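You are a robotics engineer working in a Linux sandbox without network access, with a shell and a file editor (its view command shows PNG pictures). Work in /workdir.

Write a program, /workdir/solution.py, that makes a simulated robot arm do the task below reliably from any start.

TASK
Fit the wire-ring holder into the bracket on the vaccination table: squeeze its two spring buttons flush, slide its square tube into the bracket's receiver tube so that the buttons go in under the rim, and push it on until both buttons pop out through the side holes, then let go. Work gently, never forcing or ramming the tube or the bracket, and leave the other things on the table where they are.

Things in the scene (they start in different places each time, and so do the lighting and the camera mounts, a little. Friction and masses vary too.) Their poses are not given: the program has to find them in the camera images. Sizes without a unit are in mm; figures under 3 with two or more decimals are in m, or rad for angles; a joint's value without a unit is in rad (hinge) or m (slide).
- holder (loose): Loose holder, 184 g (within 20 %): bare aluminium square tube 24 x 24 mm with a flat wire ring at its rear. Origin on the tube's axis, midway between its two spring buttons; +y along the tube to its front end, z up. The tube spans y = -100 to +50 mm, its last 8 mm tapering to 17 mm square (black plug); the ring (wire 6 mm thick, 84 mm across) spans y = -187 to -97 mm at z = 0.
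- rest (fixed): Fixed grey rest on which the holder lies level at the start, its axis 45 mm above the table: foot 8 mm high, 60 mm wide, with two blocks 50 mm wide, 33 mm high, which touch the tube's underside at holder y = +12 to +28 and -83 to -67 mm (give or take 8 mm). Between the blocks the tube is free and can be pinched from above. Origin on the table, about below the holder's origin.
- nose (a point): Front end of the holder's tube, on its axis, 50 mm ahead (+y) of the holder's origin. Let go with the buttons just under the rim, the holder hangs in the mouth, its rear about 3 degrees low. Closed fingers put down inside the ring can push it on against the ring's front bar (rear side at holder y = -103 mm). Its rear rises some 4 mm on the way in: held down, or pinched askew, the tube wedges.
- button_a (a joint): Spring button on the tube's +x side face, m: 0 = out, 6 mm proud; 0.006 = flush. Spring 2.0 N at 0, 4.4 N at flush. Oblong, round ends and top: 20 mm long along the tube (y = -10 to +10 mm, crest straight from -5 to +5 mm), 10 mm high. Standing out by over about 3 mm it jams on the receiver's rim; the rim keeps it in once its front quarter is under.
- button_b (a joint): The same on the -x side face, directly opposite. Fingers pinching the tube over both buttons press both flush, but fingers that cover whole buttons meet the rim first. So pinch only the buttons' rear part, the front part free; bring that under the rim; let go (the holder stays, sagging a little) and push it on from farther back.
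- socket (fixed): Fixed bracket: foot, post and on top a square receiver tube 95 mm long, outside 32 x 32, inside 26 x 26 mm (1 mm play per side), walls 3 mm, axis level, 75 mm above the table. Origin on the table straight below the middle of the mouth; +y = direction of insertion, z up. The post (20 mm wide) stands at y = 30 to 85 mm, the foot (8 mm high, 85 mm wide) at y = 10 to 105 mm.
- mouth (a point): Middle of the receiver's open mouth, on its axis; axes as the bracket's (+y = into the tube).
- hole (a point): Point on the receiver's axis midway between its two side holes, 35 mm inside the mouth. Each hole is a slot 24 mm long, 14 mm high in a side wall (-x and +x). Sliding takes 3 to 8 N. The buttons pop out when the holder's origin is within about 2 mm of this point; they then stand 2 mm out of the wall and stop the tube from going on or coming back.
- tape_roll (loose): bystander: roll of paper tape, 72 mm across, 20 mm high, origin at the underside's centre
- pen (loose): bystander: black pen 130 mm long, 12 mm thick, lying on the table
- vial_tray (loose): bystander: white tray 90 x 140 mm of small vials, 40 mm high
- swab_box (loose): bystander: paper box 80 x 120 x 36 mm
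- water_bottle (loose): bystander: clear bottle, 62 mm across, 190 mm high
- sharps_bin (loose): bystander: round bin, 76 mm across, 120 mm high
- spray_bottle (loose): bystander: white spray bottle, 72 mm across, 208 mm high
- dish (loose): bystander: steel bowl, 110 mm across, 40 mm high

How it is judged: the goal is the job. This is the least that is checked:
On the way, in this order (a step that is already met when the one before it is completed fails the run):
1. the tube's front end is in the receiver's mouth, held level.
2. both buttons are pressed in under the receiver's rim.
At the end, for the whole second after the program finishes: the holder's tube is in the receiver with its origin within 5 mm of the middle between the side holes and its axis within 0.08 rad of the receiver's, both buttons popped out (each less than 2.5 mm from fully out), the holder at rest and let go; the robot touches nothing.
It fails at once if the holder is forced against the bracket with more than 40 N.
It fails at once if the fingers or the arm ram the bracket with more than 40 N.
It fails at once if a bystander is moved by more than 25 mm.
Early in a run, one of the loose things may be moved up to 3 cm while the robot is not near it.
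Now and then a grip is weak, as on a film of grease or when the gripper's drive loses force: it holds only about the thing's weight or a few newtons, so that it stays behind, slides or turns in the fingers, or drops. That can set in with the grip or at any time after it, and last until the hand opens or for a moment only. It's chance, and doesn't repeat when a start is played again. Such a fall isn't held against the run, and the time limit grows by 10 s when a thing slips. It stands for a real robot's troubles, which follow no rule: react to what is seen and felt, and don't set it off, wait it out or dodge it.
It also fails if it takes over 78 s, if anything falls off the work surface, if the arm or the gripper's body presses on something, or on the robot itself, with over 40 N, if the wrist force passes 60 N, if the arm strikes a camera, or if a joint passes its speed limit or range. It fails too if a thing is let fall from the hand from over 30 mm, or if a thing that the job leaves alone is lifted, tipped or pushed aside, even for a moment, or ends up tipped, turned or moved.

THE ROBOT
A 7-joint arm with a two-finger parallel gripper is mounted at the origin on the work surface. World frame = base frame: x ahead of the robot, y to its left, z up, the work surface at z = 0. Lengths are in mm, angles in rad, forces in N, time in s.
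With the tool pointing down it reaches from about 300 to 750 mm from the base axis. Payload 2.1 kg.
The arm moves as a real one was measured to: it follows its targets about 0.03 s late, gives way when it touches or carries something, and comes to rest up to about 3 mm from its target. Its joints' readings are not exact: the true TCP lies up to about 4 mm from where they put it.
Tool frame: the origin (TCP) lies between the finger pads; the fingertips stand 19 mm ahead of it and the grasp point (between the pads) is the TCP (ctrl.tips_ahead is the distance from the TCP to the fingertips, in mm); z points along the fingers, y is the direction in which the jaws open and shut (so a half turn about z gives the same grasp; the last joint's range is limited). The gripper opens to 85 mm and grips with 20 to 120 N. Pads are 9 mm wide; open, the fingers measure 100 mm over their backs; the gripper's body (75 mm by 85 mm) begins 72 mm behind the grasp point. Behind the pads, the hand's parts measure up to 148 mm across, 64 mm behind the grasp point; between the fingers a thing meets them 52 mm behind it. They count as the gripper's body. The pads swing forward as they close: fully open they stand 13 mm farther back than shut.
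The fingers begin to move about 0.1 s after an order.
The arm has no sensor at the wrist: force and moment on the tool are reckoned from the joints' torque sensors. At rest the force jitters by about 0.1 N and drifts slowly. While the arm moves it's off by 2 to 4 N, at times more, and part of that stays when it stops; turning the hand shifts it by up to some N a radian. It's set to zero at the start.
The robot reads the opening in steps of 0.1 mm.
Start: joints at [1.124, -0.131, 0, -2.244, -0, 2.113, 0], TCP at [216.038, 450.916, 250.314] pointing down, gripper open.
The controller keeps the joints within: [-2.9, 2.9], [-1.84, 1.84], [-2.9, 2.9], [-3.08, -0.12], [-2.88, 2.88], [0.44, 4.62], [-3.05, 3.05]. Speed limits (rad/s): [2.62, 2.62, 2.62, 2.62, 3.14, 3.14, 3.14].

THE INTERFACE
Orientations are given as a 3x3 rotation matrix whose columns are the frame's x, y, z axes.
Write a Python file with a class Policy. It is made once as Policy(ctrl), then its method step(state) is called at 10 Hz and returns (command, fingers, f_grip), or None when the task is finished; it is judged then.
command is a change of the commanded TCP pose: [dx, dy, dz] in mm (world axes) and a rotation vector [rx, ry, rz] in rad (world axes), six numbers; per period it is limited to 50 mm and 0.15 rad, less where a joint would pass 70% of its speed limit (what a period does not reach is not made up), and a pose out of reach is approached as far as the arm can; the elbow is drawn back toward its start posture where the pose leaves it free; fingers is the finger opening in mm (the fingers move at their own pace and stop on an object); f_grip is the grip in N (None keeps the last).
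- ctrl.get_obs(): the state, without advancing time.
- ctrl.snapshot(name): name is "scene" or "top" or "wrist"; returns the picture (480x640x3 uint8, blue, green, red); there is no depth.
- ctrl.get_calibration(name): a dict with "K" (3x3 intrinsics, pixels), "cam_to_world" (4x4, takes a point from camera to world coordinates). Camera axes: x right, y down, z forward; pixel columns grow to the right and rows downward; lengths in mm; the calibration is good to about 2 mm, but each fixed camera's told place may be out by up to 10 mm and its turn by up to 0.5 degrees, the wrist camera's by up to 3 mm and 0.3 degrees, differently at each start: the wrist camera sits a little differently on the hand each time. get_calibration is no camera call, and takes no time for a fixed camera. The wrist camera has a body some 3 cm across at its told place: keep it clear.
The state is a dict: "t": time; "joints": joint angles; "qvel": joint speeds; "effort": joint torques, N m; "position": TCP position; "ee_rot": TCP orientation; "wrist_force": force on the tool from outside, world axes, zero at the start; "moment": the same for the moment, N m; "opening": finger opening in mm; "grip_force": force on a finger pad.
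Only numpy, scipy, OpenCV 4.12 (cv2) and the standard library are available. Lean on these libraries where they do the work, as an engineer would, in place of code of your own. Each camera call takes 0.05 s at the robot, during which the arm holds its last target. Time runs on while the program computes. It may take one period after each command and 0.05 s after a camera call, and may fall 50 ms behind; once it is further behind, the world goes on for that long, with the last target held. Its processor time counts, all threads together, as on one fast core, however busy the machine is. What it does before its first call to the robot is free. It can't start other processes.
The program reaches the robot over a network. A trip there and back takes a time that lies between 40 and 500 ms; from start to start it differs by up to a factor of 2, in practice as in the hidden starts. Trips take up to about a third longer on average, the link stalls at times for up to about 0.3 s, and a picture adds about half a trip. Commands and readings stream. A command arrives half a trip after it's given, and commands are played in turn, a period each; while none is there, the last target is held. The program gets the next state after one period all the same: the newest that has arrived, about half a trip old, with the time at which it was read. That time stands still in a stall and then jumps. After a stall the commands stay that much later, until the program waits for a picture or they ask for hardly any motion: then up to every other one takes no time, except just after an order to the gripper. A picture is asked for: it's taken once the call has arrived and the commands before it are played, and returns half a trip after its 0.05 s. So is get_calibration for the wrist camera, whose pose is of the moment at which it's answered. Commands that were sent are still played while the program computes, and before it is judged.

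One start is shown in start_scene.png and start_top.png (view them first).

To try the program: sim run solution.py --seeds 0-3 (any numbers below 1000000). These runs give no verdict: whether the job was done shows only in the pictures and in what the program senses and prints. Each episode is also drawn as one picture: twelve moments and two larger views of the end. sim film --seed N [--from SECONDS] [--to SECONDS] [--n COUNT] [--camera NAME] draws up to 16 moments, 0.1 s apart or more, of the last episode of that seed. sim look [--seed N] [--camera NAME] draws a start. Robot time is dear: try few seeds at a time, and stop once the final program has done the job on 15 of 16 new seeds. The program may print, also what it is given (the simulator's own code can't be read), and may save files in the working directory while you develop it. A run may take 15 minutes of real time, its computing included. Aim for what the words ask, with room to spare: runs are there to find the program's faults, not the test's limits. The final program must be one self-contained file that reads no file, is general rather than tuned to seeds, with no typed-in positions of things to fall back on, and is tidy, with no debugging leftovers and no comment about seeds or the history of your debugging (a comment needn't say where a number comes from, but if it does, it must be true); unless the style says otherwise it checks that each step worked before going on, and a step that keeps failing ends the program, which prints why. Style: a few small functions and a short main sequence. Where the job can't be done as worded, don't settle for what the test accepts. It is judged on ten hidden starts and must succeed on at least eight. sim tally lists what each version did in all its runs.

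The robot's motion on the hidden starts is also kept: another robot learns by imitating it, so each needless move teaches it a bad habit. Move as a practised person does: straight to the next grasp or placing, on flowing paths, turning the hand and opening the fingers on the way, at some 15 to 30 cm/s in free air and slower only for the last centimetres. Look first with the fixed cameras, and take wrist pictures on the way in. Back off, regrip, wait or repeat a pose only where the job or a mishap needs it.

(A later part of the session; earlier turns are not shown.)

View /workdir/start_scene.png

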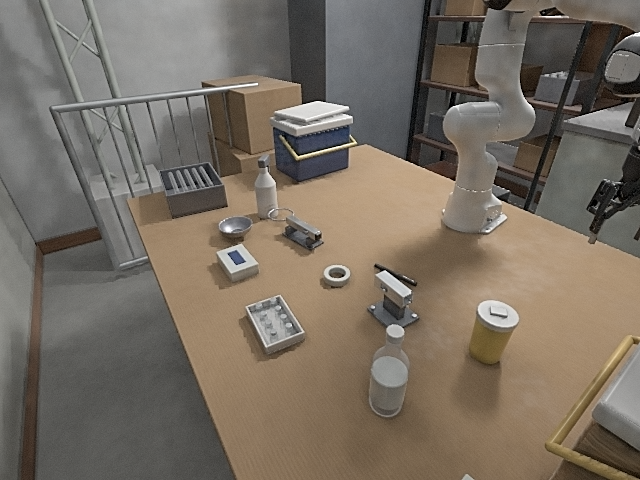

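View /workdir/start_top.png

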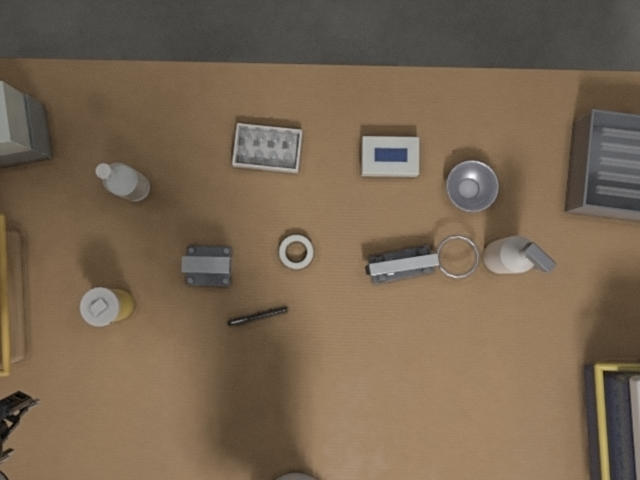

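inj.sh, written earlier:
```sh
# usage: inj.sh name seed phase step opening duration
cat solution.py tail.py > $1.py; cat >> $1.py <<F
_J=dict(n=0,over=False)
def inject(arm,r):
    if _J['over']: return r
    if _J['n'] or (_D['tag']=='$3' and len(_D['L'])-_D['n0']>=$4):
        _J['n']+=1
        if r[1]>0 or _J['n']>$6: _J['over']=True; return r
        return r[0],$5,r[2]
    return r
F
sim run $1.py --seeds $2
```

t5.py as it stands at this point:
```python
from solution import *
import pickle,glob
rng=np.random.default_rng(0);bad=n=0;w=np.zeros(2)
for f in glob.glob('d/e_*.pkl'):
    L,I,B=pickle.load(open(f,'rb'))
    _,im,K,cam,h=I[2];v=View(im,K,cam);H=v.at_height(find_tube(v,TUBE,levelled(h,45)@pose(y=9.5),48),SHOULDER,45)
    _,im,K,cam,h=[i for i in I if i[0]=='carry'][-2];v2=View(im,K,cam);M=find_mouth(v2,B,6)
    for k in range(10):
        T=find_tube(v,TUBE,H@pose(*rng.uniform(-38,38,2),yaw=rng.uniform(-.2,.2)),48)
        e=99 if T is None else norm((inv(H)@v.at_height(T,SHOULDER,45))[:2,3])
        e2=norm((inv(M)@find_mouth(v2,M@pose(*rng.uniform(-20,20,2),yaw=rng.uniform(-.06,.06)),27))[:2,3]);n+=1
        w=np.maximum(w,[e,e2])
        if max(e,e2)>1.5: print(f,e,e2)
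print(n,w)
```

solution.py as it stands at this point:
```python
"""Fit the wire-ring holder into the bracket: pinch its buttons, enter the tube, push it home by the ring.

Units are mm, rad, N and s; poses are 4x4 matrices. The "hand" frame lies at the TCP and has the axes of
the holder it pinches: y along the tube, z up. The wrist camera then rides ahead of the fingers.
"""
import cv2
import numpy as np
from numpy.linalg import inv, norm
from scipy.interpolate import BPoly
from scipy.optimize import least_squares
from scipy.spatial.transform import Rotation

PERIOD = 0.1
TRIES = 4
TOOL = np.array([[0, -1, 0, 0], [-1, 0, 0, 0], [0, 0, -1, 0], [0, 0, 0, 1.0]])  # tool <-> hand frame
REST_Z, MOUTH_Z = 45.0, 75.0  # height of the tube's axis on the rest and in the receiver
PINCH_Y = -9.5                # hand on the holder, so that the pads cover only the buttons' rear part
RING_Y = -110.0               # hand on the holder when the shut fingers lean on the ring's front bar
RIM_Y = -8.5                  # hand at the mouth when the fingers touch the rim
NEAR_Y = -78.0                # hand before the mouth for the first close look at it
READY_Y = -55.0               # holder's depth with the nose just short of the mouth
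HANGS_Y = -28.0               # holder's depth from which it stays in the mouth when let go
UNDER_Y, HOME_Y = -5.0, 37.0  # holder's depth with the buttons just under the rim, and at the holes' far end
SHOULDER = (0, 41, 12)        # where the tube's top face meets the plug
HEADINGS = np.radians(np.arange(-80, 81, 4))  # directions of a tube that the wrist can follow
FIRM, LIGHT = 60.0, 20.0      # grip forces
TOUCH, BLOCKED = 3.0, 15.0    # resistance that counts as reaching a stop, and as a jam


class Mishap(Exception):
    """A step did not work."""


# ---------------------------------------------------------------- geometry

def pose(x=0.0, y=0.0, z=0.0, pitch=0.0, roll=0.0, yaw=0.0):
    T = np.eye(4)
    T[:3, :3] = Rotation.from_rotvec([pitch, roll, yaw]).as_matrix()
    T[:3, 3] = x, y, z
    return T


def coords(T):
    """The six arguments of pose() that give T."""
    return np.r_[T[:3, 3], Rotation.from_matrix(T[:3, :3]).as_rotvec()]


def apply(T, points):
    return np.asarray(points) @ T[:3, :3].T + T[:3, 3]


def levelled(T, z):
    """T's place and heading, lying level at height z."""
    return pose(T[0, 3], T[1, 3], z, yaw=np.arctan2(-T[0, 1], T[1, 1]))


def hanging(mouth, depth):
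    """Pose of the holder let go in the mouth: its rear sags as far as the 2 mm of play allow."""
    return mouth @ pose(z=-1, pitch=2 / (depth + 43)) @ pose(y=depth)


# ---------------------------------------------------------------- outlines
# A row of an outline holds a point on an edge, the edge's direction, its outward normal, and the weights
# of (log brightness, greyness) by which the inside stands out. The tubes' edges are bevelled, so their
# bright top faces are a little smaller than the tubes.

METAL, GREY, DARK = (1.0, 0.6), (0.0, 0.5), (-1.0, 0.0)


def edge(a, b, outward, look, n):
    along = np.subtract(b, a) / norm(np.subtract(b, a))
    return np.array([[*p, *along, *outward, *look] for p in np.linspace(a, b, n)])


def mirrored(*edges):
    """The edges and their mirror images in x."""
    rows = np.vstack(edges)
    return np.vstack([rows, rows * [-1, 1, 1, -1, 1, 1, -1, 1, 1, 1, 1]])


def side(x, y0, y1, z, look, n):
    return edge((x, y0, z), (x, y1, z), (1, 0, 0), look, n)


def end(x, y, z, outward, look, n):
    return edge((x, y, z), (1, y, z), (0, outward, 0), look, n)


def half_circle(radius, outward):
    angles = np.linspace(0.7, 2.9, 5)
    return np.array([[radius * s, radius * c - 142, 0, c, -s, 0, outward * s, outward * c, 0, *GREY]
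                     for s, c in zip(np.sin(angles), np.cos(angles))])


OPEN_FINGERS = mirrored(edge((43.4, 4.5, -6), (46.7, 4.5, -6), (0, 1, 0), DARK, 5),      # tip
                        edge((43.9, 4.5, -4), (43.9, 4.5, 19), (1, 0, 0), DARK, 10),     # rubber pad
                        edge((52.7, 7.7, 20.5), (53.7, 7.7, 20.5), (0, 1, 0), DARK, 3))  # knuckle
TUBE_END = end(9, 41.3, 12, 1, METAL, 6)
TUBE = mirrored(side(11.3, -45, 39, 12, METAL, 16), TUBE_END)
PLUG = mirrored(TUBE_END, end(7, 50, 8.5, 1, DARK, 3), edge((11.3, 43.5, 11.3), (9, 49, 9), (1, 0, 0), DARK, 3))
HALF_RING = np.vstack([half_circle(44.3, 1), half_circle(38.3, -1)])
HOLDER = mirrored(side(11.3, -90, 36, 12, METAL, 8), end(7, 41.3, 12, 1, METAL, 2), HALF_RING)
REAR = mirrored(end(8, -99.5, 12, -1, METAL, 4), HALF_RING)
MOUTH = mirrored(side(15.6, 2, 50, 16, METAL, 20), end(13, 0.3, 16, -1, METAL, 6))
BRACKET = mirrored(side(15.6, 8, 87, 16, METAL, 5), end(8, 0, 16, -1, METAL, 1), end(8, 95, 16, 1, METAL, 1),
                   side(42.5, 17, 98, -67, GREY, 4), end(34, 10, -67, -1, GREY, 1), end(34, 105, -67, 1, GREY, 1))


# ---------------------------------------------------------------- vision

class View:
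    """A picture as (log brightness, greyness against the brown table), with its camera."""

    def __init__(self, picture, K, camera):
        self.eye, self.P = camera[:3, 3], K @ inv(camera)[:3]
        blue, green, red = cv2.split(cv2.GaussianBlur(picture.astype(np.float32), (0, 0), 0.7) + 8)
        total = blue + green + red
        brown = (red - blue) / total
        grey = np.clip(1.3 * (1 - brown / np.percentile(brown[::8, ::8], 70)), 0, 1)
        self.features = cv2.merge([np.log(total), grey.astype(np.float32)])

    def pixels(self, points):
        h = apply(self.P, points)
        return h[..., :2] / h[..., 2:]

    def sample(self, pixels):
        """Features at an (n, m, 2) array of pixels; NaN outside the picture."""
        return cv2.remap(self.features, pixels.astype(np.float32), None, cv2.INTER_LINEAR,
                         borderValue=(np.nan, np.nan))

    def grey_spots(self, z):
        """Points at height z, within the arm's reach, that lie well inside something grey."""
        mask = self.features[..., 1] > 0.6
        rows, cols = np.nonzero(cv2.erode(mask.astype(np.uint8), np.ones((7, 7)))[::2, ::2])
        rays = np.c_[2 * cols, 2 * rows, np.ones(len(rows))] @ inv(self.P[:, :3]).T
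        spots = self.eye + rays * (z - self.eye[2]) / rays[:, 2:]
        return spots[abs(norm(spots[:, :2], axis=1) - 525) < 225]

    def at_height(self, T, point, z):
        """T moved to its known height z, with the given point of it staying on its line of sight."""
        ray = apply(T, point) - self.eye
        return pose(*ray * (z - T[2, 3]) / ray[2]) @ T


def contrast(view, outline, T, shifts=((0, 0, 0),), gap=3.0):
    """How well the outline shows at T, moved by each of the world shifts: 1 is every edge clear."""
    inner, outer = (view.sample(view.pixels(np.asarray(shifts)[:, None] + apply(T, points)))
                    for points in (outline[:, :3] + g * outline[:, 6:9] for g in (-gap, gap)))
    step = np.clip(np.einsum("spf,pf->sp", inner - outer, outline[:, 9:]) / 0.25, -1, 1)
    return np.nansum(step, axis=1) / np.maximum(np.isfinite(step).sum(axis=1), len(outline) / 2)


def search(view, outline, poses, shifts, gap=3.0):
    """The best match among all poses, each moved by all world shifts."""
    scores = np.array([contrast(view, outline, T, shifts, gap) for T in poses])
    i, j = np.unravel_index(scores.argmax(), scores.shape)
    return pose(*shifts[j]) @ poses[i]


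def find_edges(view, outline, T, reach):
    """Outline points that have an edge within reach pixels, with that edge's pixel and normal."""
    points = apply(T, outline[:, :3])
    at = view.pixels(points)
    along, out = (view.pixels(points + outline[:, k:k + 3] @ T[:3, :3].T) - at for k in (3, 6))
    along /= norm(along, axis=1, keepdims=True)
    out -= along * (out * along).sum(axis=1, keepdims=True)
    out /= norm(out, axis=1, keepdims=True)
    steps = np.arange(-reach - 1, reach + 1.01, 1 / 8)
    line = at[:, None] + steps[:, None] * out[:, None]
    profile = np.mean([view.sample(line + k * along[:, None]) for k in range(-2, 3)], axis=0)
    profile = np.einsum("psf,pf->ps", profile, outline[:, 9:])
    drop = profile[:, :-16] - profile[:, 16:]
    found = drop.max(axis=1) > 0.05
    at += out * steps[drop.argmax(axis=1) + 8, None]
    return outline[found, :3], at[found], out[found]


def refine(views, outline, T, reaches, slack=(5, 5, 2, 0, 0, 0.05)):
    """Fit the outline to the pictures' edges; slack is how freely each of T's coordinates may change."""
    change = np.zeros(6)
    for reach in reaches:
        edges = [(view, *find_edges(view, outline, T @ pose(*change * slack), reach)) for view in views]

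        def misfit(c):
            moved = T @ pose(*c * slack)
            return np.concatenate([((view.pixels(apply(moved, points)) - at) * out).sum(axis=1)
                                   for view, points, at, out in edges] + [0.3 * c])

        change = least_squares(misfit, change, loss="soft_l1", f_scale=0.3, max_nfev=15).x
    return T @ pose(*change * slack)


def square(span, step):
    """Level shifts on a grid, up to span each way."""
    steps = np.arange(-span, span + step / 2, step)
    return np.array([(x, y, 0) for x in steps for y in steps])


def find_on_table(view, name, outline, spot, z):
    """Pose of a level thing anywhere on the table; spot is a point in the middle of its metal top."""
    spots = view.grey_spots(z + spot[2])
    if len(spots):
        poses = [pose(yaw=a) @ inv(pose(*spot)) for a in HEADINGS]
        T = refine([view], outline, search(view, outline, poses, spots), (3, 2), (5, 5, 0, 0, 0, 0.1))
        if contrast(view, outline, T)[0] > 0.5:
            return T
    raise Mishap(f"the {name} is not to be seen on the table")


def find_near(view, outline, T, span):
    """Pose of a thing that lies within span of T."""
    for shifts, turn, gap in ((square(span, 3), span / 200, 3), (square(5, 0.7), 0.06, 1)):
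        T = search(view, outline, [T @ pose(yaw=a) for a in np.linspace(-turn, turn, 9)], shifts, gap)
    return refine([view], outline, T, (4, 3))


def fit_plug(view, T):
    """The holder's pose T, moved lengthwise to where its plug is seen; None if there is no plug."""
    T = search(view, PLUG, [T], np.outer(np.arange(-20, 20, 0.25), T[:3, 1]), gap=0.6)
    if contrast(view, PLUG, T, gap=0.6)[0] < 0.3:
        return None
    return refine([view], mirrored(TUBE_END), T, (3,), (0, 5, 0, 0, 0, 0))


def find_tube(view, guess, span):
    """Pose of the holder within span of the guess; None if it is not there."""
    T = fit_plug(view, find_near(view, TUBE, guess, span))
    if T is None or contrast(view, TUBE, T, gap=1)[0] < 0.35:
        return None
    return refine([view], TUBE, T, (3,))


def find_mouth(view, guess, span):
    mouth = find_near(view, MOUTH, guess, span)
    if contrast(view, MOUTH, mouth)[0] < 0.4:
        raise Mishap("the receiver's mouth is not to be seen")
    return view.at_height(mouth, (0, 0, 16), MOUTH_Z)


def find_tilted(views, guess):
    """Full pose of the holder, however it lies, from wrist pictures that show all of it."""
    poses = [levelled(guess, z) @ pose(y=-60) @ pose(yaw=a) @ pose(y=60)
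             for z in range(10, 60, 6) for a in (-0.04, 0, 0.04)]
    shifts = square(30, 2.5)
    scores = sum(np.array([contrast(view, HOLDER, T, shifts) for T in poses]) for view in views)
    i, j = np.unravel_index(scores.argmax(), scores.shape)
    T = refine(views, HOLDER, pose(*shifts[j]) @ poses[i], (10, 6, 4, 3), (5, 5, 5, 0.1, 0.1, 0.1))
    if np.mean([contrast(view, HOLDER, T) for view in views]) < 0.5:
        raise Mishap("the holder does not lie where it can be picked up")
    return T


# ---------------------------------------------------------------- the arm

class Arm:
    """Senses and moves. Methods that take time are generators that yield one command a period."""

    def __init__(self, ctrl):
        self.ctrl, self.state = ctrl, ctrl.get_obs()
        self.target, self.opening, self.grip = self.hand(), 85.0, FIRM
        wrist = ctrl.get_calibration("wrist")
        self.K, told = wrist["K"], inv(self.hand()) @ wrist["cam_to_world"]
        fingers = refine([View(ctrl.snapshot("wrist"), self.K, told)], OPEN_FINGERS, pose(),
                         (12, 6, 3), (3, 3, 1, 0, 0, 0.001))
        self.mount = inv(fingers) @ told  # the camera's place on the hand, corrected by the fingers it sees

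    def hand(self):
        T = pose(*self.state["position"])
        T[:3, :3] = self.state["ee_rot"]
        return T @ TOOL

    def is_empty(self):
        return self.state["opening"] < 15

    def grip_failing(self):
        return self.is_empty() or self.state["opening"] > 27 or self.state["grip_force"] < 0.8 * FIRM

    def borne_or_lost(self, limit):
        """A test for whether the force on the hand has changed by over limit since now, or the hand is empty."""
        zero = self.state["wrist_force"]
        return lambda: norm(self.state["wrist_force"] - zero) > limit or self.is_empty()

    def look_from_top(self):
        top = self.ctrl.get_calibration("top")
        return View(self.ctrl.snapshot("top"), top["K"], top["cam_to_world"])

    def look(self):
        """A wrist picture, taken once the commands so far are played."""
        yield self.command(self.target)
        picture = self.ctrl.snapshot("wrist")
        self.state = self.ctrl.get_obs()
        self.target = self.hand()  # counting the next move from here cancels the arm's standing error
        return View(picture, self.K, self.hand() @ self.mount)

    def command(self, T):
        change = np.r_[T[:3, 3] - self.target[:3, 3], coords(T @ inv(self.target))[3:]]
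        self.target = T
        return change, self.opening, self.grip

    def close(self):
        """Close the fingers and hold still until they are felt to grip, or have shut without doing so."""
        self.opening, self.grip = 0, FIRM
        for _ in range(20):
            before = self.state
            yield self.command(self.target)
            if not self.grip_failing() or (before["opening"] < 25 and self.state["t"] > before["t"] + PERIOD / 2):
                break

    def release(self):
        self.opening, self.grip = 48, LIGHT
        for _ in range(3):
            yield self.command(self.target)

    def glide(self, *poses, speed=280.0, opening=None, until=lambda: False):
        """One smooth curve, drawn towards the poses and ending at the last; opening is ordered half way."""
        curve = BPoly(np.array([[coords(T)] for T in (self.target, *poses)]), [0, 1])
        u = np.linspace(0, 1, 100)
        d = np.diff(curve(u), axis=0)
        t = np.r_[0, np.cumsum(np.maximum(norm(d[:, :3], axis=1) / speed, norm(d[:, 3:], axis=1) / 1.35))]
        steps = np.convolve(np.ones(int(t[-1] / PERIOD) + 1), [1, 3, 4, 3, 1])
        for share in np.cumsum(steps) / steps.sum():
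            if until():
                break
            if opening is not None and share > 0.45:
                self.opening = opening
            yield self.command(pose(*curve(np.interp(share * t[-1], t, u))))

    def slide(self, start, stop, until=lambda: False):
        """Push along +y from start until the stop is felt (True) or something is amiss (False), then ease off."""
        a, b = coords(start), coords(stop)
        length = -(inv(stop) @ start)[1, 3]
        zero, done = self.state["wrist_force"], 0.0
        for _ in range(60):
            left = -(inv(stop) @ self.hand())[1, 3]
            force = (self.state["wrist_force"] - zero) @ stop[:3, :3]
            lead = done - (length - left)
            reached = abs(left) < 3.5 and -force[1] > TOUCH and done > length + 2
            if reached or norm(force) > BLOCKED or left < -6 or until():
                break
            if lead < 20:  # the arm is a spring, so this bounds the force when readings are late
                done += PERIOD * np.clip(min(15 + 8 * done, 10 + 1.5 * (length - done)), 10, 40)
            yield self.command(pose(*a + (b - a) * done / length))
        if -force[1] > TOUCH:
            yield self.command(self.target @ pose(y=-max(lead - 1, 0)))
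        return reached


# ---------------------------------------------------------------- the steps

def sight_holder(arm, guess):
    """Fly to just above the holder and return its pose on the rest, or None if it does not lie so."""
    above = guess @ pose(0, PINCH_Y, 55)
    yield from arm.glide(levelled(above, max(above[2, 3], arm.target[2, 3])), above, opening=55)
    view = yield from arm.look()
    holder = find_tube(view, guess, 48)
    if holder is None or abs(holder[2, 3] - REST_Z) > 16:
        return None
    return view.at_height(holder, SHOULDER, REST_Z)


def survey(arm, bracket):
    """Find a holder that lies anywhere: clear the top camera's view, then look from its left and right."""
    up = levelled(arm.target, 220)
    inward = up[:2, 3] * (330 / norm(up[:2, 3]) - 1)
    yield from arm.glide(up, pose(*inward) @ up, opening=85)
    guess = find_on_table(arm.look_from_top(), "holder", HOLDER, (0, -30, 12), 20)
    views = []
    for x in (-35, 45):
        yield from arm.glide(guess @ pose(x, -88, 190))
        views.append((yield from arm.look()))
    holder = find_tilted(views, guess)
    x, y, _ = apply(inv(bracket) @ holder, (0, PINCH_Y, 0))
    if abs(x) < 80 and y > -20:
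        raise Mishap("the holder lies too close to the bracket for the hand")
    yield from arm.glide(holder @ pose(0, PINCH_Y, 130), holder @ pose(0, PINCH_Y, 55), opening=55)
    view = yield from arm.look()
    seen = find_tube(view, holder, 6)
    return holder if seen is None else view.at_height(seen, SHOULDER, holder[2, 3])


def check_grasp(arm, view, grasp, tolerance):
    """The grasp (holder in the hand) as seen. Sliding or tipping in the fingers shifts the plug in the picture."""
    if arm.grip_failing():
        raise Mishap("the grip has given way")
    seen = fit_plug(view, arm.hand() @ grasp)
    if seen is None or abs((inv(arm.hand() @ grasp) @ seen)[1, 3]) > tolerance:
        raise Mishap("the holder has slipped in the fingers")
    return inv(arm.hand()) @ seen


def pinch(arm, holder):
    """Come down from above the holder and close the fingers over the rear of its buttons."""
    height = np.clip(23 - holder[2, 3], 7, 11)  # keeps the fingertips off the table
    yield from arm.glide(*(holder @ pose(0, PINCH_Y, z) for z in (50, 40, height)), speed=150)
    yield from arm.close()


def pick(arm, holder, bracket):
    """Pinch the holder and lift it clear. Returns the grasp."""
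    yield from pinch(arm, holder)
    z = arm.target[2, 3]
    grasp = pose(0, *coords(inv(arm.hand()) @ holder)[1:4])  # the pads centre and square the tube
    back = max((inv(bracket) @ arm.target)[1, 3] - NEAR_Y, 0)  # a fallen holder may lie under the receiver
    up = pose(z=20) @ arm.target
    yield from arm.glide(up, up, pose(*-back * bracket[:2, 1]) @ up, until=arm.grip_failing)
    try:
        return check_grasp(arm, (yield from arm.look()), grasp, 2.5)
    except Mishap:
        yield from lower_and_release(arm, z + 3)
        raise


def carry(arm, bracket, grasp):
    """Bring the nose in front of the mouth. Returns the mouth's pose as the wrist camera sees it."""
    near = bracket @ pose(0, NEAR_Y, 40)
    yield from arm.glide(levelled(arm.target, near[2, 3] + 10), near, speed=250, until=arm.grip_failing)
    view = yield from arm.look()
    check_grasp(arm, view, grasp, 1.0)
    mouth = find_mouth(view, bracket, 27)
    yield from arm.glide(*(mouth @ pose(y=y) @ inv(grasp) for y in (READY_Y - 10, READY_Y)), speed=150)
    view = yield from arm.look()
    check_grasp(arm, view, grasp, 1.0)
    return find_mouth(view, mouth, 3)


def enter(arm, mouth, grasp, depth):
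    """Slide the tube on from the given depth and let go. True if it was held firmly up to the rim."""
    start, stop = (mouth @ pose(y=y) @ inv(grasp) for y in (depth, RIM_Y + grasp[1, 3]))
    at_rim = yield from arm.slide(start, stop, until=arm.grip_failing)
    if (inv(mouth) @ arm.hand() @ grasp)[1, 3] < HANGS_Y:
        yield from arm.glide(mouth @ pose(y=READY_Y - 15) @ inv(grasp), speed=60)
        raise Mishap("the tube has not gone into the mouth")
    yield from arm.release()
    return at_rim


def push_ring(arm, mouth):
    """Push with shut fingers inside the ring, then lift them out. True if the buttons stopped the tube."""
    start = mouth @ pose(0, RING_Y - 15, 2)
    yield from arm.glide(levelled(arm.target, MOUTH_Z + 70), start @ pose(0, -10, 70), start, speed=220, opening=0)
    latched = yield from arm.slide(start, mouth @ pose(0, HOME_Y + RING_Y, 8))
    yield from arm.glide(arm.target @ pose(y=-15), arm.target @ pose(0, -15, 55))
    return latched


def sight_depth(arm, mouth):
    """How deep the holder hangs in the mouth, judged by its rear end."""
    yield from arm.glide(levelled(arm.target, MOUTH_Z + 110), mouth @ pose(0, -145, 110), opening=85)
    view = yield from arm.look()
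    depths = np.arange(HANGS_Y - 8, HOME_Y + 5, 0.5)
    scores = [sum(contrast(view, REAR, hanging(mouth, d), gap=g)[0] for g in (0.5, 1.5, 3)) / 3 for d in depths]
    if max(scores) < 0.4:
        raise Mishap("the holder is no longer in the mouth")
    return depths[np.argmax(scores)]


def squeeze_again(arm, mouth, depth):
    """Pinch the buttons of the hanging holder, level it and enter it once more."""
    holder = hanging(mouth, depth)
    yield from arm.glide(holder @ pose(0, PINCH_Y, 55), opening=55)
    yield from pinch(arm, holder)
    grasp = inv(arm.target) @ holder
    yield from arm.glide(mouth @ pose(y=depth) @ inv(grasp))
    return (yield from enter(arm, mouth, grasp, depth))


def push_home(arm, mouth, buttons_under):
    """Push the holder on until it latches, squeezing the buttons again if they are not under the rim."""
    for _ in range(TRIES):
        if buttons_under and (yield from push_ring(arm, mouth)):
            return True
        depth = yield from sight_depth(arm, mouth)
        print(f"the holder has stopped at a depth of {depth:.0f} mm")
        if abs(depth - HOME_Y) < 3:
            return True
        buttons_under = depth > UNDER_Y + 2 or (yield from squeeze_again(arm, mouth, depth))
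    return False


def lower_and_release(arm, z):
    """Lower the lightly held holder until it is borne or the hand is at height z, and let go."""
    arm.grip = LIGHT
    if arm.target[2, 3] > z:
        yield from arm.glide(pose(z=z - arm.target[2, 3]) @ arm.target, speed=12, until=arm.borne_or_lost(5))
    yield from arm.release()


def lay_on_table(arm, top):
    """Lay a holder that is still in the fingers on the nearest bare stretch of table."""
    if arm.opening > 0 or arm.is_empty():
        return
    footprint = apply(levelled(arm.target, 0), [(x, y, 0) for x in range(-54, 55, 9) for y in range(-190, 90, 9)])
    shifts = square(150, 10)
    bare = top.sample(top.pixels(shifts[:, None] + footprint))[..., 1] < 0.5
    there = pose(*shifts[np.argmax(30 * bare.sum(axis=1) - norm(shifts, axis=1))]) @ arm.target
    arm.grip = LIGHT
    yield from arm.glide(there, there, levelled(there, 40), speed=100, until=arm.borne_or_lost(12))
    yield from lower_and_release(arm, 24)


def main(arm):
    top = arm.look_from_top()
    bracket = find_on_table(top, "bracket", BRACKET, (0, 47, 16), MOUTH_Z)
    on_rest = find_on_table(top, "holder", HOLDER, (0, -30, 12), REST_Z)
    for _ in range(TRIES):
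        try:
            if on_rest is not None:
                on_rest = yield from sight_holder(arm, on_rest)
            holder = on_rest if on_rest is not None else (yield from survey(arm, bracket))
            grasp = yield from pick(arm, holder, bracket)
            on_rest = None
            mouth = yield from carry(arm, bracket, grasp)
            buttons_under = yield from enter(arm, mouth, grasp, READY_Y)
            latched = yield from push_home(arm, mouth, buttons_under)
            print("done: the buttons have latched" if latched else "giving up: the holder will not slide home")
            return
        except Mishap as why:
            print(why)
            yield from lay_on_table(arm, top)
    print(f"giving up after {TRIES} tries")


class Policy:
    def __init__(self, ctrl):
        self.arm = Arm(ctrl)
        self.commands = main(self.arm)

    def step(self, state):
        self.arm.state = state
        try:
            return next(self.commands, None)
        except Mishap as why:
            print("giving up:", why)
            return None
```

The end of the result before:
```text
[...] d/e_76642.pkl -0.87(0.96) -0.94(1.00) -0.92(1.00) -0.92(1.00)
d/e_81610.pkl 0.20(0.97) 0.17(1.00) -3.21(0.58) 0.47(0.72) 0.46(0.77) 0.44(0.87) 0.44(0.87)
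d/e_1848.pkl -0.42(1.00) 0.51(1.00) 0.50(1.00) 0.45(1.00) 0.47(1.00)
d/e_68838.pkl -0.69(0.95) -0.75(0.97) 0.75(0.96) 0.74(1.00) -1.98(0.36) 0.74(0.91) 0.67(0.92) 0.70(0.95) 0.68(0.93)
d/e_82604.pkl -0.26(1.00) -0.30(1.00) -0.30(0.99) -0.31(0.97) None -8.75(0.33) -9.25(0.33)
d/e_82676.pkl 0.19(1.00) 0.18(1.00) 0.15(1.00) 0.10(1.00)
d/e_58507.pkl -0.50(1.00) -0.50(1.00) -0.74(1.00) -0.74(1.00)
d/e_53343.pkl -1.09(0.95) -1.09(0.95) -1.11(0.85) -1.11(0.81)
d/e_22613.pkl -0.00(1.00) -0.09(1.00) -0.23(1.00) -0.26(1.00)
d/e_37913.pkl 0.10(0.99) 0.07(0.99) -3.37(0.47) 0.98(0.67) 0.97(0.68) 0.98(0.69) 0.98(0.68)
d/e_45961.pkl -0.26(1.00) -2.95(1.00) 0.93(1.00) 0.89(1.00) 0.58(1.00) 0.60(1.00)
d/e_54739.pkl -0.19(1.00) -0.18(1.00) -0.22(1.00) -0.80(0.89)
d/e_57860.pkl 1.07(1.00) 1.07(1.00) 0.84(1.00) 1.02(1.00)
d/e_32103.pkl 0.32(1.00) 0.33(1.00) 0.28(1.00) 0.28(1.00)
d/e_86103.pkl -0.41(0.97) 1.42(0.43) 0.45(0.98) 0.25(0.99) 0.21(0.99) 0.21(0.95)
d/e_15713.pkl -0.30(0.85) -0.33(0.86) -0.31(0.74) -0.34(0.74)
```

```bash
cd /workdir; python3 - <<'E'
s=open('solution.py').read()
s=s.replace('grasp, 1.0)','grasp, 1.3)').replace('gap=0.6)[0] < 0.3:','gap=0.6)[0] < 0.4:')
s=s.replace('''    return holder if seen is None else view.at_height(seen, SHOULDER, holder[2, 3])''','''    if seen is None or abs((inv(holder) @ seen)[1, 3]) > 4:  # the receiver can hide the plug from here
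        return holder
    return view.at_height(seen, SHOULDER, holder[2, 3])''')
open('solution.py','w').write(s)
E
sed -i 's/find_tube(v,TUBE,/find_tube(v,/' t5.py; python3 t5.py
sh inj.sh ib 24 enter 1 29 12; rm d/end*
cat solution.py tail.py > ic.py; cat >> ic.py <<'E'
_m=main
def main(arm):
    yield from _m(arm)
    for x in (-70,105):
        yield from arm.glide(_D['B']@pose(x,-40,62)); v=yield from arm.look()
        u,w=v.pixels(apply(_D['B'],(0,35,0)))
        cv2.imwrite('d/end_%d_%d.png'%(_D['id'],x),cv2.getRectSubPix(_D['I'][-1][1],(160,160),(u,w)))
E
sim run ic.py --seeds 27-28;python3 -c "
import cv2,glob,numpy as np
cv2.imwrite('m.png',np.hstack([cv2.resize(cv2.imread(f),None,fx=3,fy=3,interpolation=2) for f in sorted(glob.glob('d/end*'))]))"
```

View /workdir/m.png

```bash
cd /workdir; sed -n '1,32p;/--- the arm/,$p' solution.py; wc -l solution.py
```

```text
d/e_68838.pkl 99 0.048263098389343825
170 [99.          1.47021374]
seed 24: stopped at 6.61 s: the program stopped with an error, or used up its computing time (6.61 s, 0.68 s of it while the program computed)
  peaks (forces smoothed over 0.04 s; joint_speed as a share of its limit): {'wrist_N': 6.07, 'joint_speed': 0.27}
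  printed:
    Traceback (most recent call last):
      File "/workdir/ib.py", line 575, in step
        r=super().step(st)
      File "/workdir/ib.py", line 533, in step
        return next(self.commands, None)
      File "/workdir/ib.py", line 512, in main
        grasp = yield from pick(arm, holder, bracket)
                ^^^^^^^^^^^^^^^^^^^^^^^^^^^^^^^^^^^^^
      File "/workdir/ib.py", line 550, in g
        if n=='pick': print(t,n,_c(r[0]),'open %.1f'%arm.state['opening'])
                                ~~^^^^^^
      File "/workdir/ib.py", line 541, in _c
        def _c(T): return None if T is None else coords(T)*[1,1,1,57.3,57.3,57.3]
                                                 ~~~~~~^^^
      File "/workdir/ib.py", line 45, in coords
        return np.r_[T[:3, 3], Rotation.from_matrix(T[:3, :3]).as_rotvec()]
                     ~^^^^^^^
    IndexError: too many indices for array: array is 1-dimensional, but 2 were indexed
    ID 82604 mount [-17.1  66.8 153.3]
        tube (array([  5.5, -11.9,  -0.4]), '1.00 0.79')
    4.4 sight_holder [ 526.6 -149.2   45.     0.     0.   -16.6]
        held 0.32 c 1.00 F 61
seed 24 drawn, picture: /workdir/pics/film_30_24.png
1 run
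seed 27: stopped at 6.65 s: the program stopped with an error, or used up its computing time (6.65 s, 0.54 s of it while the program computed)
  peaks (forces smoothed over 0.04 s; joint_speed as a share of its limit): {'wrist_N': 4.69, 'joint_speed': 0.26}
  printed:
    Traceback (most recent call last):
      File "/workdir/ic.py", line 575, in step
        r=super().step(st)
      File "/workdir/ic.py", line 533, in step
        return next(self.commands, None)
      File "/workdir/ic.py", line 583, in main
        yield from _m(arm)
      File "/workdir/ic.py", line 512, in main
        grasp = yield from pick(arm, holder, bracket)
                ^^^^^^^^^^^^^^^^^^^^^^^^^^^^^^^^^^^^^
      File "/workdir/ic.py", line 550, in g
        if n=='pick': print(t,n,_c(r[0]),'open %.1f'%arm.state['opening'])
                                ~~^^^^^^
      File "/workdir/ic.py", line 541, in _c
        def _c(T): return None if T is None else coords(T)*[1,1,1,57.3,57.3,57.3]
                                                 ~~~~~~^^^
      File "/workdir/ic.py", line 45, in coords
        return np.r_[T[:3, 3], Rotation.from_matrix(T[:3, :3]).as_rotvec()]
                     ~^^^^^^^
    IndexError: too many indices for array: array is 1-dimensional, but 2 were indexed
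    ID 54495 mount [-21.5  68.8 153. ]
        tube (array([-11.6,   0.1,   6.6]), '0.91 1.00')
    4.4 sight_holder [ 558.6 -125.1   45.     0.     0.   -14. ]
        held 1.19 c 1.00 F 61
seed 28: stopped at 9.80 s: the program stopped with an error, or used up its computing time (9.8 s, 0.67 s of it while the program computed)
  peaks (forces smoothed over 0.04 s; joint_speed as a share of its limit): {'wrist_N': 9.85, 'joint_speed': 0.29}
  printed:
    Traceback (most recent call last):
      File "/workdir/ic.py", line 575, in step
        r=super().step(st)
      File "/workdir/ic.py", line 533, in step
        return next(self.commands, None)
      File "/workdir/ic.py", line 583, in main
        yield from _m(arm)
      File "/workdir/ic.py", line 512, in main
        grasp = yield from pick(arm, holder, bracket)
                ^^^^^^^^^^^^^^^^^^^^^^^^^^^^^^^^^^^^^
      File "/workdir/ic.py", line 550, in g
        if n=='pick': print(t,n,_c(r[0]),'open %.1f'%arm.state['opening'])
                                ~~^^^^^^
      File "/workdir/ic.py", line 541, in _c
        def _c(T): return None if T is None else coords(T)*[1,1,1,57.3,57.3,57.3]
                                                 ~~~~~~^^^
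      File "/workdir/ic.py", line 45, in coords
        return np.r_[T[:3, 3], Rotation.from_matrix(T[:3, :3]).as_rotvec()]
                     ~^^^^^^^
    IndexError: too many indices for array: array is 1-dimensional, but 2 were indexed
    ID 46480 mount [-18.4  67.7 153. ]
        tube (array([-5.2, -6.3,  6.2]), '0.98 0.81')
    4.2 sight_holder [ 469.3 -172.4   45.     0.     0.    20.6]
        held 1.30 c 0.81 F 9
    6.8 lower_and_release [ 472.3 -180.5   57.1    0.2    0.    20.8]
    the grip has given way
        tube (array([-0.9,  0.6,  4.4]), '0.98 0.91')
    7.6 sight_holder [ 468.9 -172.3   45.     0.     0.    20.9]
        held -0.40 c 1.00 F 60
seed 27 drawn, picture: /workdir/pics/film_32_27.png
seed 28 drawn, picture: /workdir/pics/film_32_28.png
2 run
Traceback (most recent call last):
  File "<string>", line 3, in <module>
    cv2.imwrite('m.png',np.hstack([cv2.resize(cv2.imread(f),None,fx=3,fy=3,interpolation=2) for f in sorted(glob.glob('d/end*'))]))
                        ~~~~~~~~~^^^^^^^^^^^^^^^^^^^^^^^^^^^^^^^^^^^^^^^^^^^^^^^^^^^^^^^^^^^^^^^^^^^^^^^^^^^^^^^^^^^^^^^^^^^^^^^^^
ValueError: need at least one array to concatenate
```

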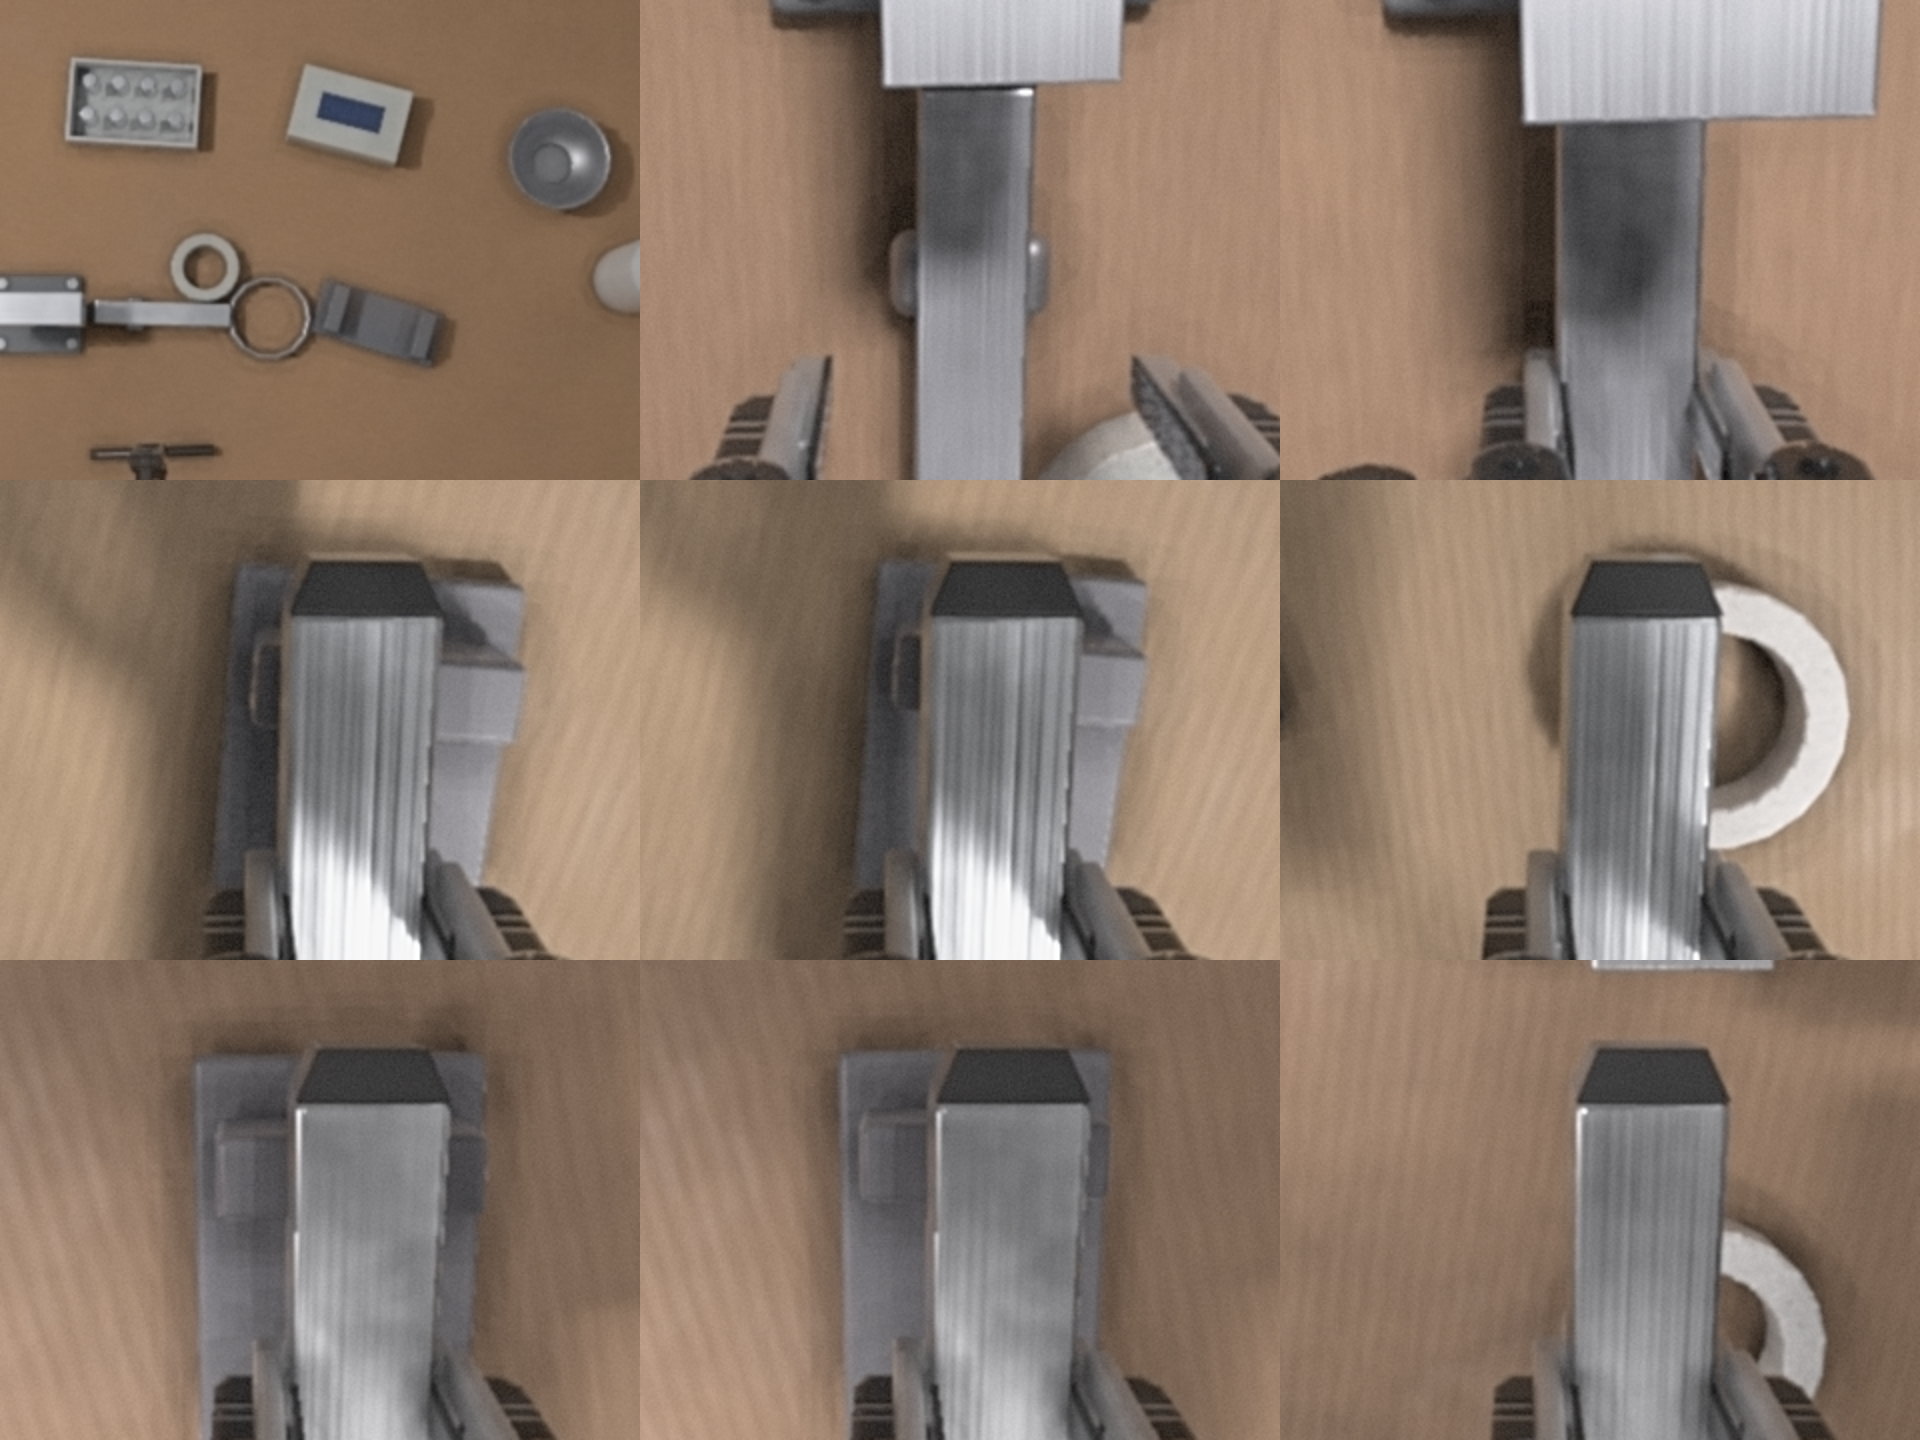

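```text
"""Fit the wire-ring holder into the bracket: pinch its buttons, enter the tube, push it home by the ring.

Units are mm, rad, N and s; poses are 4x4 matrices. The "hand" frame lies at the TCP and has the axes of
the holder it pinches: y along the tube, z up. The wrist camera then rides ahead of the fingers.
"""
import cv2
import numpy as np
from numpy.linalg import inv, norm
from scipy.interpolate import BPoly
from scipy.optimize import least_squares
from scipy.spatial.transform import Rotation

PERIOD = 0.1
TRIES = 4
TOOL = np.array([[0, -1, 0, 0], [-1, 0, 0, 0], [0, 0, -1, 0], [0, 0, 0, 1.0]])  # tool <-> hand frame
REST_Z, MOUTH_Z = 45.0, 75.0  # height of the tube's axis on the rest and in the receiver
PINCH_Y = -9.5                # hand on the holder, so that the pads cover only the buttons' rear part
RING_Y = -110.0               # hand on the holder when the shut fingers lean on the ring's front bar
RIM_Y = -8.5                  # hand at the mouth when the fingers touch the rim
NEAR_Y = -78.0                # hand before the mouth for the first close look at it
READY_Y = -55.0               # holder's depth with the nose just short of the mouth
HANGS_Y = -28.0               # holder's depth from which it stays in the mouth when let go
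UNDER_Y, HOME_Y = -5.0, 37.0  # holder's depth with the buttons just under the rim, and at the holes' far end
SHOULDER = (0, 41, 12)        # where the tube's top face meets the plug
HEADINGS = np.radians(np.arange(-80, 81, 4))  # directions of a tube that the wrist can follow
FIRM, LIGHT = 60.0, 20.0      # grip forces
TOUCH, BLOCKED = 3.0, 15.0    # resistance that counts as reaching a stop, and as a jam


class Mishap(Exception):
    """A step did not work."""

# ---------------------------------------------------------------- the arm

class Arm:
    """Senses and moves. Methods that take time are generators that yield one command a period."""

    def __init__(self, ctrl):
        self.ctrl, self.state = ctrl, ctrl.get_obs()
        self.target, self.opening, self.grip = self.hand(), 85.0, FIRM
        wrist = ctrl.get_calibration("wrist")
        self.K, told = wrist["K"], inv(self.hand()) @ wrist["cam_to_world"]
        fingers = refine([View(ctrl.snapshot("wrist"), self.K, told)], OPEN_FINGERS, pose(),
                         (12, 6, 3), (3, 3, 1, 0, 0, 0.001))
        self.mount = inv(fingers) @ told  # the camera's place on the hand, corrected by the fingers it sees

    def hand(self):
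        T = pose(*self.state["position"])
        T[:3, :3] = self.state["ee_rot"]
        return T @ TOOL

    def is_empty(self):
        return self.state["opening"] < 15

    def grip_failing(self):
        return self.is_empty() or self.state["opening"] > 27 or self.state["grip_force"] < 0.8 * FIRM

    def borne_or_lost(self, limit):
        """A test for whether the force on the hand has changed by over limit since now, or the hand is empty."""
        zero = self.state["wrist_force"]
        return lambda: norm(self.state["wrist_force"] - zero) > limit or self.is_empty()

    def look_from_top(self):
        top = self.ctrl.get_calibration("top")
        return View(self.ctrl.snapshot("top"), top["K"], top["cam_to_world"])

    def look(self):
        """A wrist picture, taken once the commands so far are played."""
        yield self.command(self.target)
        picture = self.ctrl.snapshot("wrist")
        self.state = self.ctrl.get_obs()
        self.target = self.hand()  # counting the next move from here cancels the arm's standing error
        return View(picture, self.K, self.hand() @ self.mount)

    def command(self, T):
        change = np.r_[T[:3, 3] - self.target[:3, 3], coords(T @ inv(self.target))[3:]]
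        self.target = T
        return change, self.opening, self.grip

    def close(self):
        """Close the fingers and hold still until they are felt to grip, or have shut without doing so."""
        self.opening, self.grip = 0, FIRM
        for _ in range(20):
            before = self.state
            yield self.command(self.target)
            if not self.grip_failing() or (before["opening"] < 25 and self.state["t"] > before["t"] + PERIOD / 2):
                break

    def release(self):
        self.opening, self.grip = 48, LIGHT
        for _ in range(3):
            yield self.command(self.target)

    def glide(self, *poses, speed=280.0, opening=None, until=lambda: False):
        """One smooth curve, drawn towards the poses and ending at the last; opening is ordered half way."""
        curve = BPoly(np.array([[coords(T)] for T in (self.target, *poses)]), [0, 1])
        u = np.linspace(0, 1, 100)
        d = np.diff(curve(u), axis=0)
        t = np.r_[0, np.cumsum(np.maximum(norm(d[:, :3], axis=1) / speed, norm(d[:, 3:], axis=1) / 1.35))]
        steps = np.convolve(np.ones(int(t[-1] / PERIOD) + 1), [1, 3, 4, 3, 1])
        for share in np.cumsum(steps) / steps.sum():
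            if until():
                break
            if opening is not None and share > 0.45:
                self.opening = opening
            yield self.command(pose(*curve(np.interp(share * t[-1], t, u))))

    def slide(self, start, stop, until=lambda: False):
        """Push along +y from start until the stop is felt (True) or something is amiss (False), then ease off."""
        a, b = coords(start), coords(stop)
        length = -(inv(stop) @ start)[1, 3]
        zero, done = self.state["wrist_force"], 0.0
        for _ in range(60):
            left = -(inv(stop) @ self.hand())[1, 3]
            force = (self.state["wrist_force"] - zero) @ stop[:3, :3]
            lead = done - (length - left)
            reached = abs(left) < 3.5 and -force[1] > TOUCH and done > length + 2
            if reached or norm(force) > BLOCKED or left < -6 or until():
                break
            if lead < 20:  # the arm is a spring, so this bounds the force when readings are late
                done += PERIOD * np.clip(min(15 + 8 * done, 10 + 1.5 * (length - done)), 10, 40)
            yield self.command(pose(*a + (b - a) * done / length))
        if -force[1] > TOUCH:
            yield self.command(self.target @ pose(y=-max(lead - 1, 0)))
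        return reached


# ---------------------------------------------------------------- the steps

def sight_holder(arm, guess):
    """Fly to just above the holder and return its pose on the rest, or None if it does not lie so."""
    above = guess @ pose(0, PINCH_Y, 55)
    yield from arm.glide(levelled(above, max(above[2, 3], arm.target[2, 3])), above, opening=55)
    view = yield from arm.look()
    holder = find_tube(view, guess, 48)
    if holder is None or abs(holder[2, 3] - REST_Z) > 16:
        return None
    return view.at_height(holder, SHOULDER, REST_Z)


def survey(arm, bracket):
    """Find a holder that lies anywhere: clear the top camera's view, then look from its left and right."""
    up = levelled(arm.target, 220)
    inward = up[:2, 3] * (330 / norm(up[:2, 3]) - 1)
    yield from arm.glide(up, pose(*inward) @ up, opening=85)
    guess = find_on_table(arm.look_from_top(), "holder", HOLDER, (0, -30, 12), 20)
    views = []
    for x in (-35, 45):
        yield from arm.glide(guess @ pose(x, -88, 190))
        views.append((yield from arm.look()))
    holder = find_tilted(views, guess)
    x, y, _ = apply(inv(bracket) @ holder, (0, PINCH_Y, 0))
    if abs(x) < 80 and y > -20:
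        raise Mishap("the holder lies too close to the bracket for the hand")
    yield from arm.glide(holder @ pose(0, PINCH_Y, 130), holder @ pose(0, PINCH_Y, 55), opening=55)
    view = yield from arm.look()
    seen = find_tube(view, holder, 6)
    if seen is None or abs((inv(holder) @ seen)[1, 3]) > 4:  # the receiver can hide the plug from here
        return holder
    return view.at_height(seen, SHOULDER, holder[2, 3])


def check_grasp(arm, view, grasp, tolerance):
    """The grasp (holder in the hand) as seen. Sliding or tipping in the fingers shifts the plug in the picture."""
    if arm.grip_failing():
        raise Mishap("the grip has given way")
    seen = fit_plug(view, arm.hand() @ grasp)
    if seen is None or abs((inv(arm.hand() @ grasp) @ seen)[1, 3]) > tolerance:
        raise Mishap("the holder has slipped in the fingers")
    return inv(arm.hand()) @ seen


def pinch(arm, holder):
    """Come down from above the holder and close the fingers over the rear of its buttons."""
    height = np.clip(23 - holder[2, 3], 7, 11)  # keeps the fingertips off the table
    yield from arm.glide(*(holder @ pose(0, PINCH_Y, z) for z in (50, 40, height)), speed=150)
    yield from arm.close()


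def pick(arm, holder, bracket):
    """Pinch the holder and lift it clear. Returns the grasp."""
    yield from pinch(arm, holder)
    z = arm.target[2, 3]
    grasp = pose(0, *coords(inv(arm.hand()) @ holder)[1:4])  # the pads centre and square the tube
    back = max((inv(bracket) @ arm.target)[1, 3] - NEAR_Y, 0)  # a fallen holder may lie under the receiver
    up = pose(z=20) @ arm.target
    yield from arm.glide(up, up, pose(*-back * bracket[:2, 1]) @ up, until=arm.grip_failing)
    try:
        return check_grasp(arm, (yield from arm.look()), grasp, 2.5)
    except Mishap:
        yield from lower_and_release(arm, z + 3)
        raise


def carry(arm, bracket, grasp):
    """Bring the nose in front of the mouth. Returns the mouth's pose as the wrist camera sees it."""
    near = bracket @ pose(0, NEAR_Y, 40)
    yield from arm.glide(levelled(arm.target, near[2, 3] + 10), near, speed=250, until=arm.grip_failing)
    view = yield from arm.look()
    check_grasp(arm, view, grasp, 1.3)
    mouth = find_mouth(view, bracket, 27)
    yield from arm.glide(*(mouth @ pose(y=y) @ inv(grasp) for y in (READY_Y - 10, READY_Y)), speed=150)
    view = yield from arm.look()
    check_grasp(arm, view, grasp, 1.3)
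    return find_mouth(view, mouth, 3)


def enter(arm, mouth, grasp, depth):
    """Slide the tube on from the given depth and let go. True if it was held firmly up to the rim."""
    start, stop = (mouth @ pose(y=y) @ inv(grasp) for y in (depth, RIM_Y + grasp[1, 3]))
    at_rim = yield from arm.slide(start, stop, until=arm.grip_failing)
    if (inv(mouth) @ arm.hand() @ grasp)[1, 3] < HANGS_Y:
        yield from arm.glide(mouth @ pose(y=READY_Y - 15) @ inv(grasp), speed=60)
        raise Mishap("the tube has not gone into the mouth")
    yield from arm.release()
    return at_rim


def push_ring(arm, mouth):
    """Push with shut fingers inside the ring, then lift them out. True if the buttons stopped the tube."""
    start = mouth @ pose(0, RING_Y - 15, 2)
    yield from arm.glide(levelled(arm.target, MOUTH_Z + 70), start @ pose(0, -10, 70), start, speed=220, opening=0)
    latched = yield from arm.slide(start, mouth @ pose(0, HOME_Y + RING_Y, 8))
    yield from arm.glide(arm.target @ pose(y=-15), arm.target @ pose(0, -15, 55))
    return latched


def sight_depth(arm, mouth):
    """How deep the holder hangs in the mouth, judged by its rear end."""
    yield from arm.glide(levelled(arm.target, MOUTH_Z + 110), mouth @ pose(0, -145, 110), opening=85)
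    view = yield from arm.look()
    depths = np.arange(HANGS_Y - 8, HOME_Y + 5, 0.5)
    scores = [sum(contrast(view, REAR, hanging(mouth, d), gap=g)[0] for g in (0.5, 1.5, 3)) / 3 for d in depths]
    if max(scores) < 0.4:
        raise Mishap("the holder is no longer in the mouth")
    return depths[np.argmax(scores)]


def squeeze_again(arm, mouth, depth):
    """Pinch the buttons of the hanging holder, level it and enter it once more."""
    holder = hanging(mouth, depth)
    yield from arm.glide(holder @ pose(0, PINCH_Y, 55), opening=55)
    yield from pinch(arm, holder)
    grasp = inv(arm.target) @ holder
    yield from arm.glide(mouth @ pose(y=depth) @ inv(grasp))
    return (yield from enter(arm, mouth, grasp, depth))


def push_home(arm, mouth, buttons_under):
    """Push the holder on until it latches, squeezing the buttons again if they are not under the rim."""
    for _ in range(TRIES):
        if buttons_under and (yield from push_ring(arm, mouth)):
            return True
        depth = yield from sight_depth(arm, mouth)
        print(f"the holder has stopped at a depth of {depth:.0f} mm")
        if abs(depth - HOME_Y) < 3:
            return True
        buttons_under = depth > UNDER_Y + 2 or (yield from squeeze_again(arm, mouth, depth))
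    return False


def lower_and_release(arm, z):
    """Lower the lightly held holder until it is borne or the hand is at height z, and let go."""
    arm.grip = LIGHT
    if arm.target[2, 3] > z:
        yield from arm.glide(pose(z=z - arm.target[2, 3]) @ arm.target, speed=12, until=arm.borne_or_lost(5))
    yield from arm.release()


def lay_on_table(arm, top):
    """Lay a holder that is still in the fingers on the nearest bare stretch of table."""
    if arm.opening > 0 or arm.is_empty():
        return
    footprint = apply(levelled(arm.target, 0), [(x, y, 0) for x in range(-54, 55, 9) for y in range(-190, 90, 9)])
    shifts = square(150, 10)
    bare = top.sample(top.pixels(shifts[:, None] + footprint))[..., 1] < 0.5
    there = pose(*shifts[np.argmax(30 * bare.sum(axis=1) - norm(shifts, axis=1))]) @ arm.target
    arm.grip = LIGHT
    yield from arm.glide(there, there, levelled(there, 40), speed=100, until=arm.borne_or_lost(12))
    yield from lower_and_release(arm, 24)


def main(arm):
    top = arm.look_from_top()
    bracket = find_on_table(top, "bracket", BRACKET, (0, 47, 16), MOUTH_Z)
    on_rest = find_on_table(top, "holder", HOLDER, (0, -30, 12), REST_Z)
    for _ in range(TRIES):
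        try:
            if on_rest is not None:
                on_rest = yield from sight_holder(arm, on_rest)
            holder = on_rest if on_rest is not None else (yield from survey(arm, bracket))
            grasp = yield from pick(arm, holder, bracket)
            on_rest = None
            mouth = yield from carry(arm, bracket, grasp)
            buttons_under = yield from enter(arm, mouth, grasp, READY_Y)
            latched = yield from push_home(arm, mouth, buttons_under)
            print("done: the buttons have latched" if latched else "giving up: the holder will not slide home")
            return
        except Mishap as why:
            print(why)
            yield from lay_on_table(arm, top)
    print(f"giving up after {TRIES} tries")


class Policy:
    def __init__(self, ctrl):
        self.arm = Arm(ctrl)
        self.commands = main(self.arm)

    def step(self, state):
        self.arm.state = state
        try:
            return next(self.commands, None)
        except Mishap as why:
            print("giving up:", why)
            return None
536 solution.py
```

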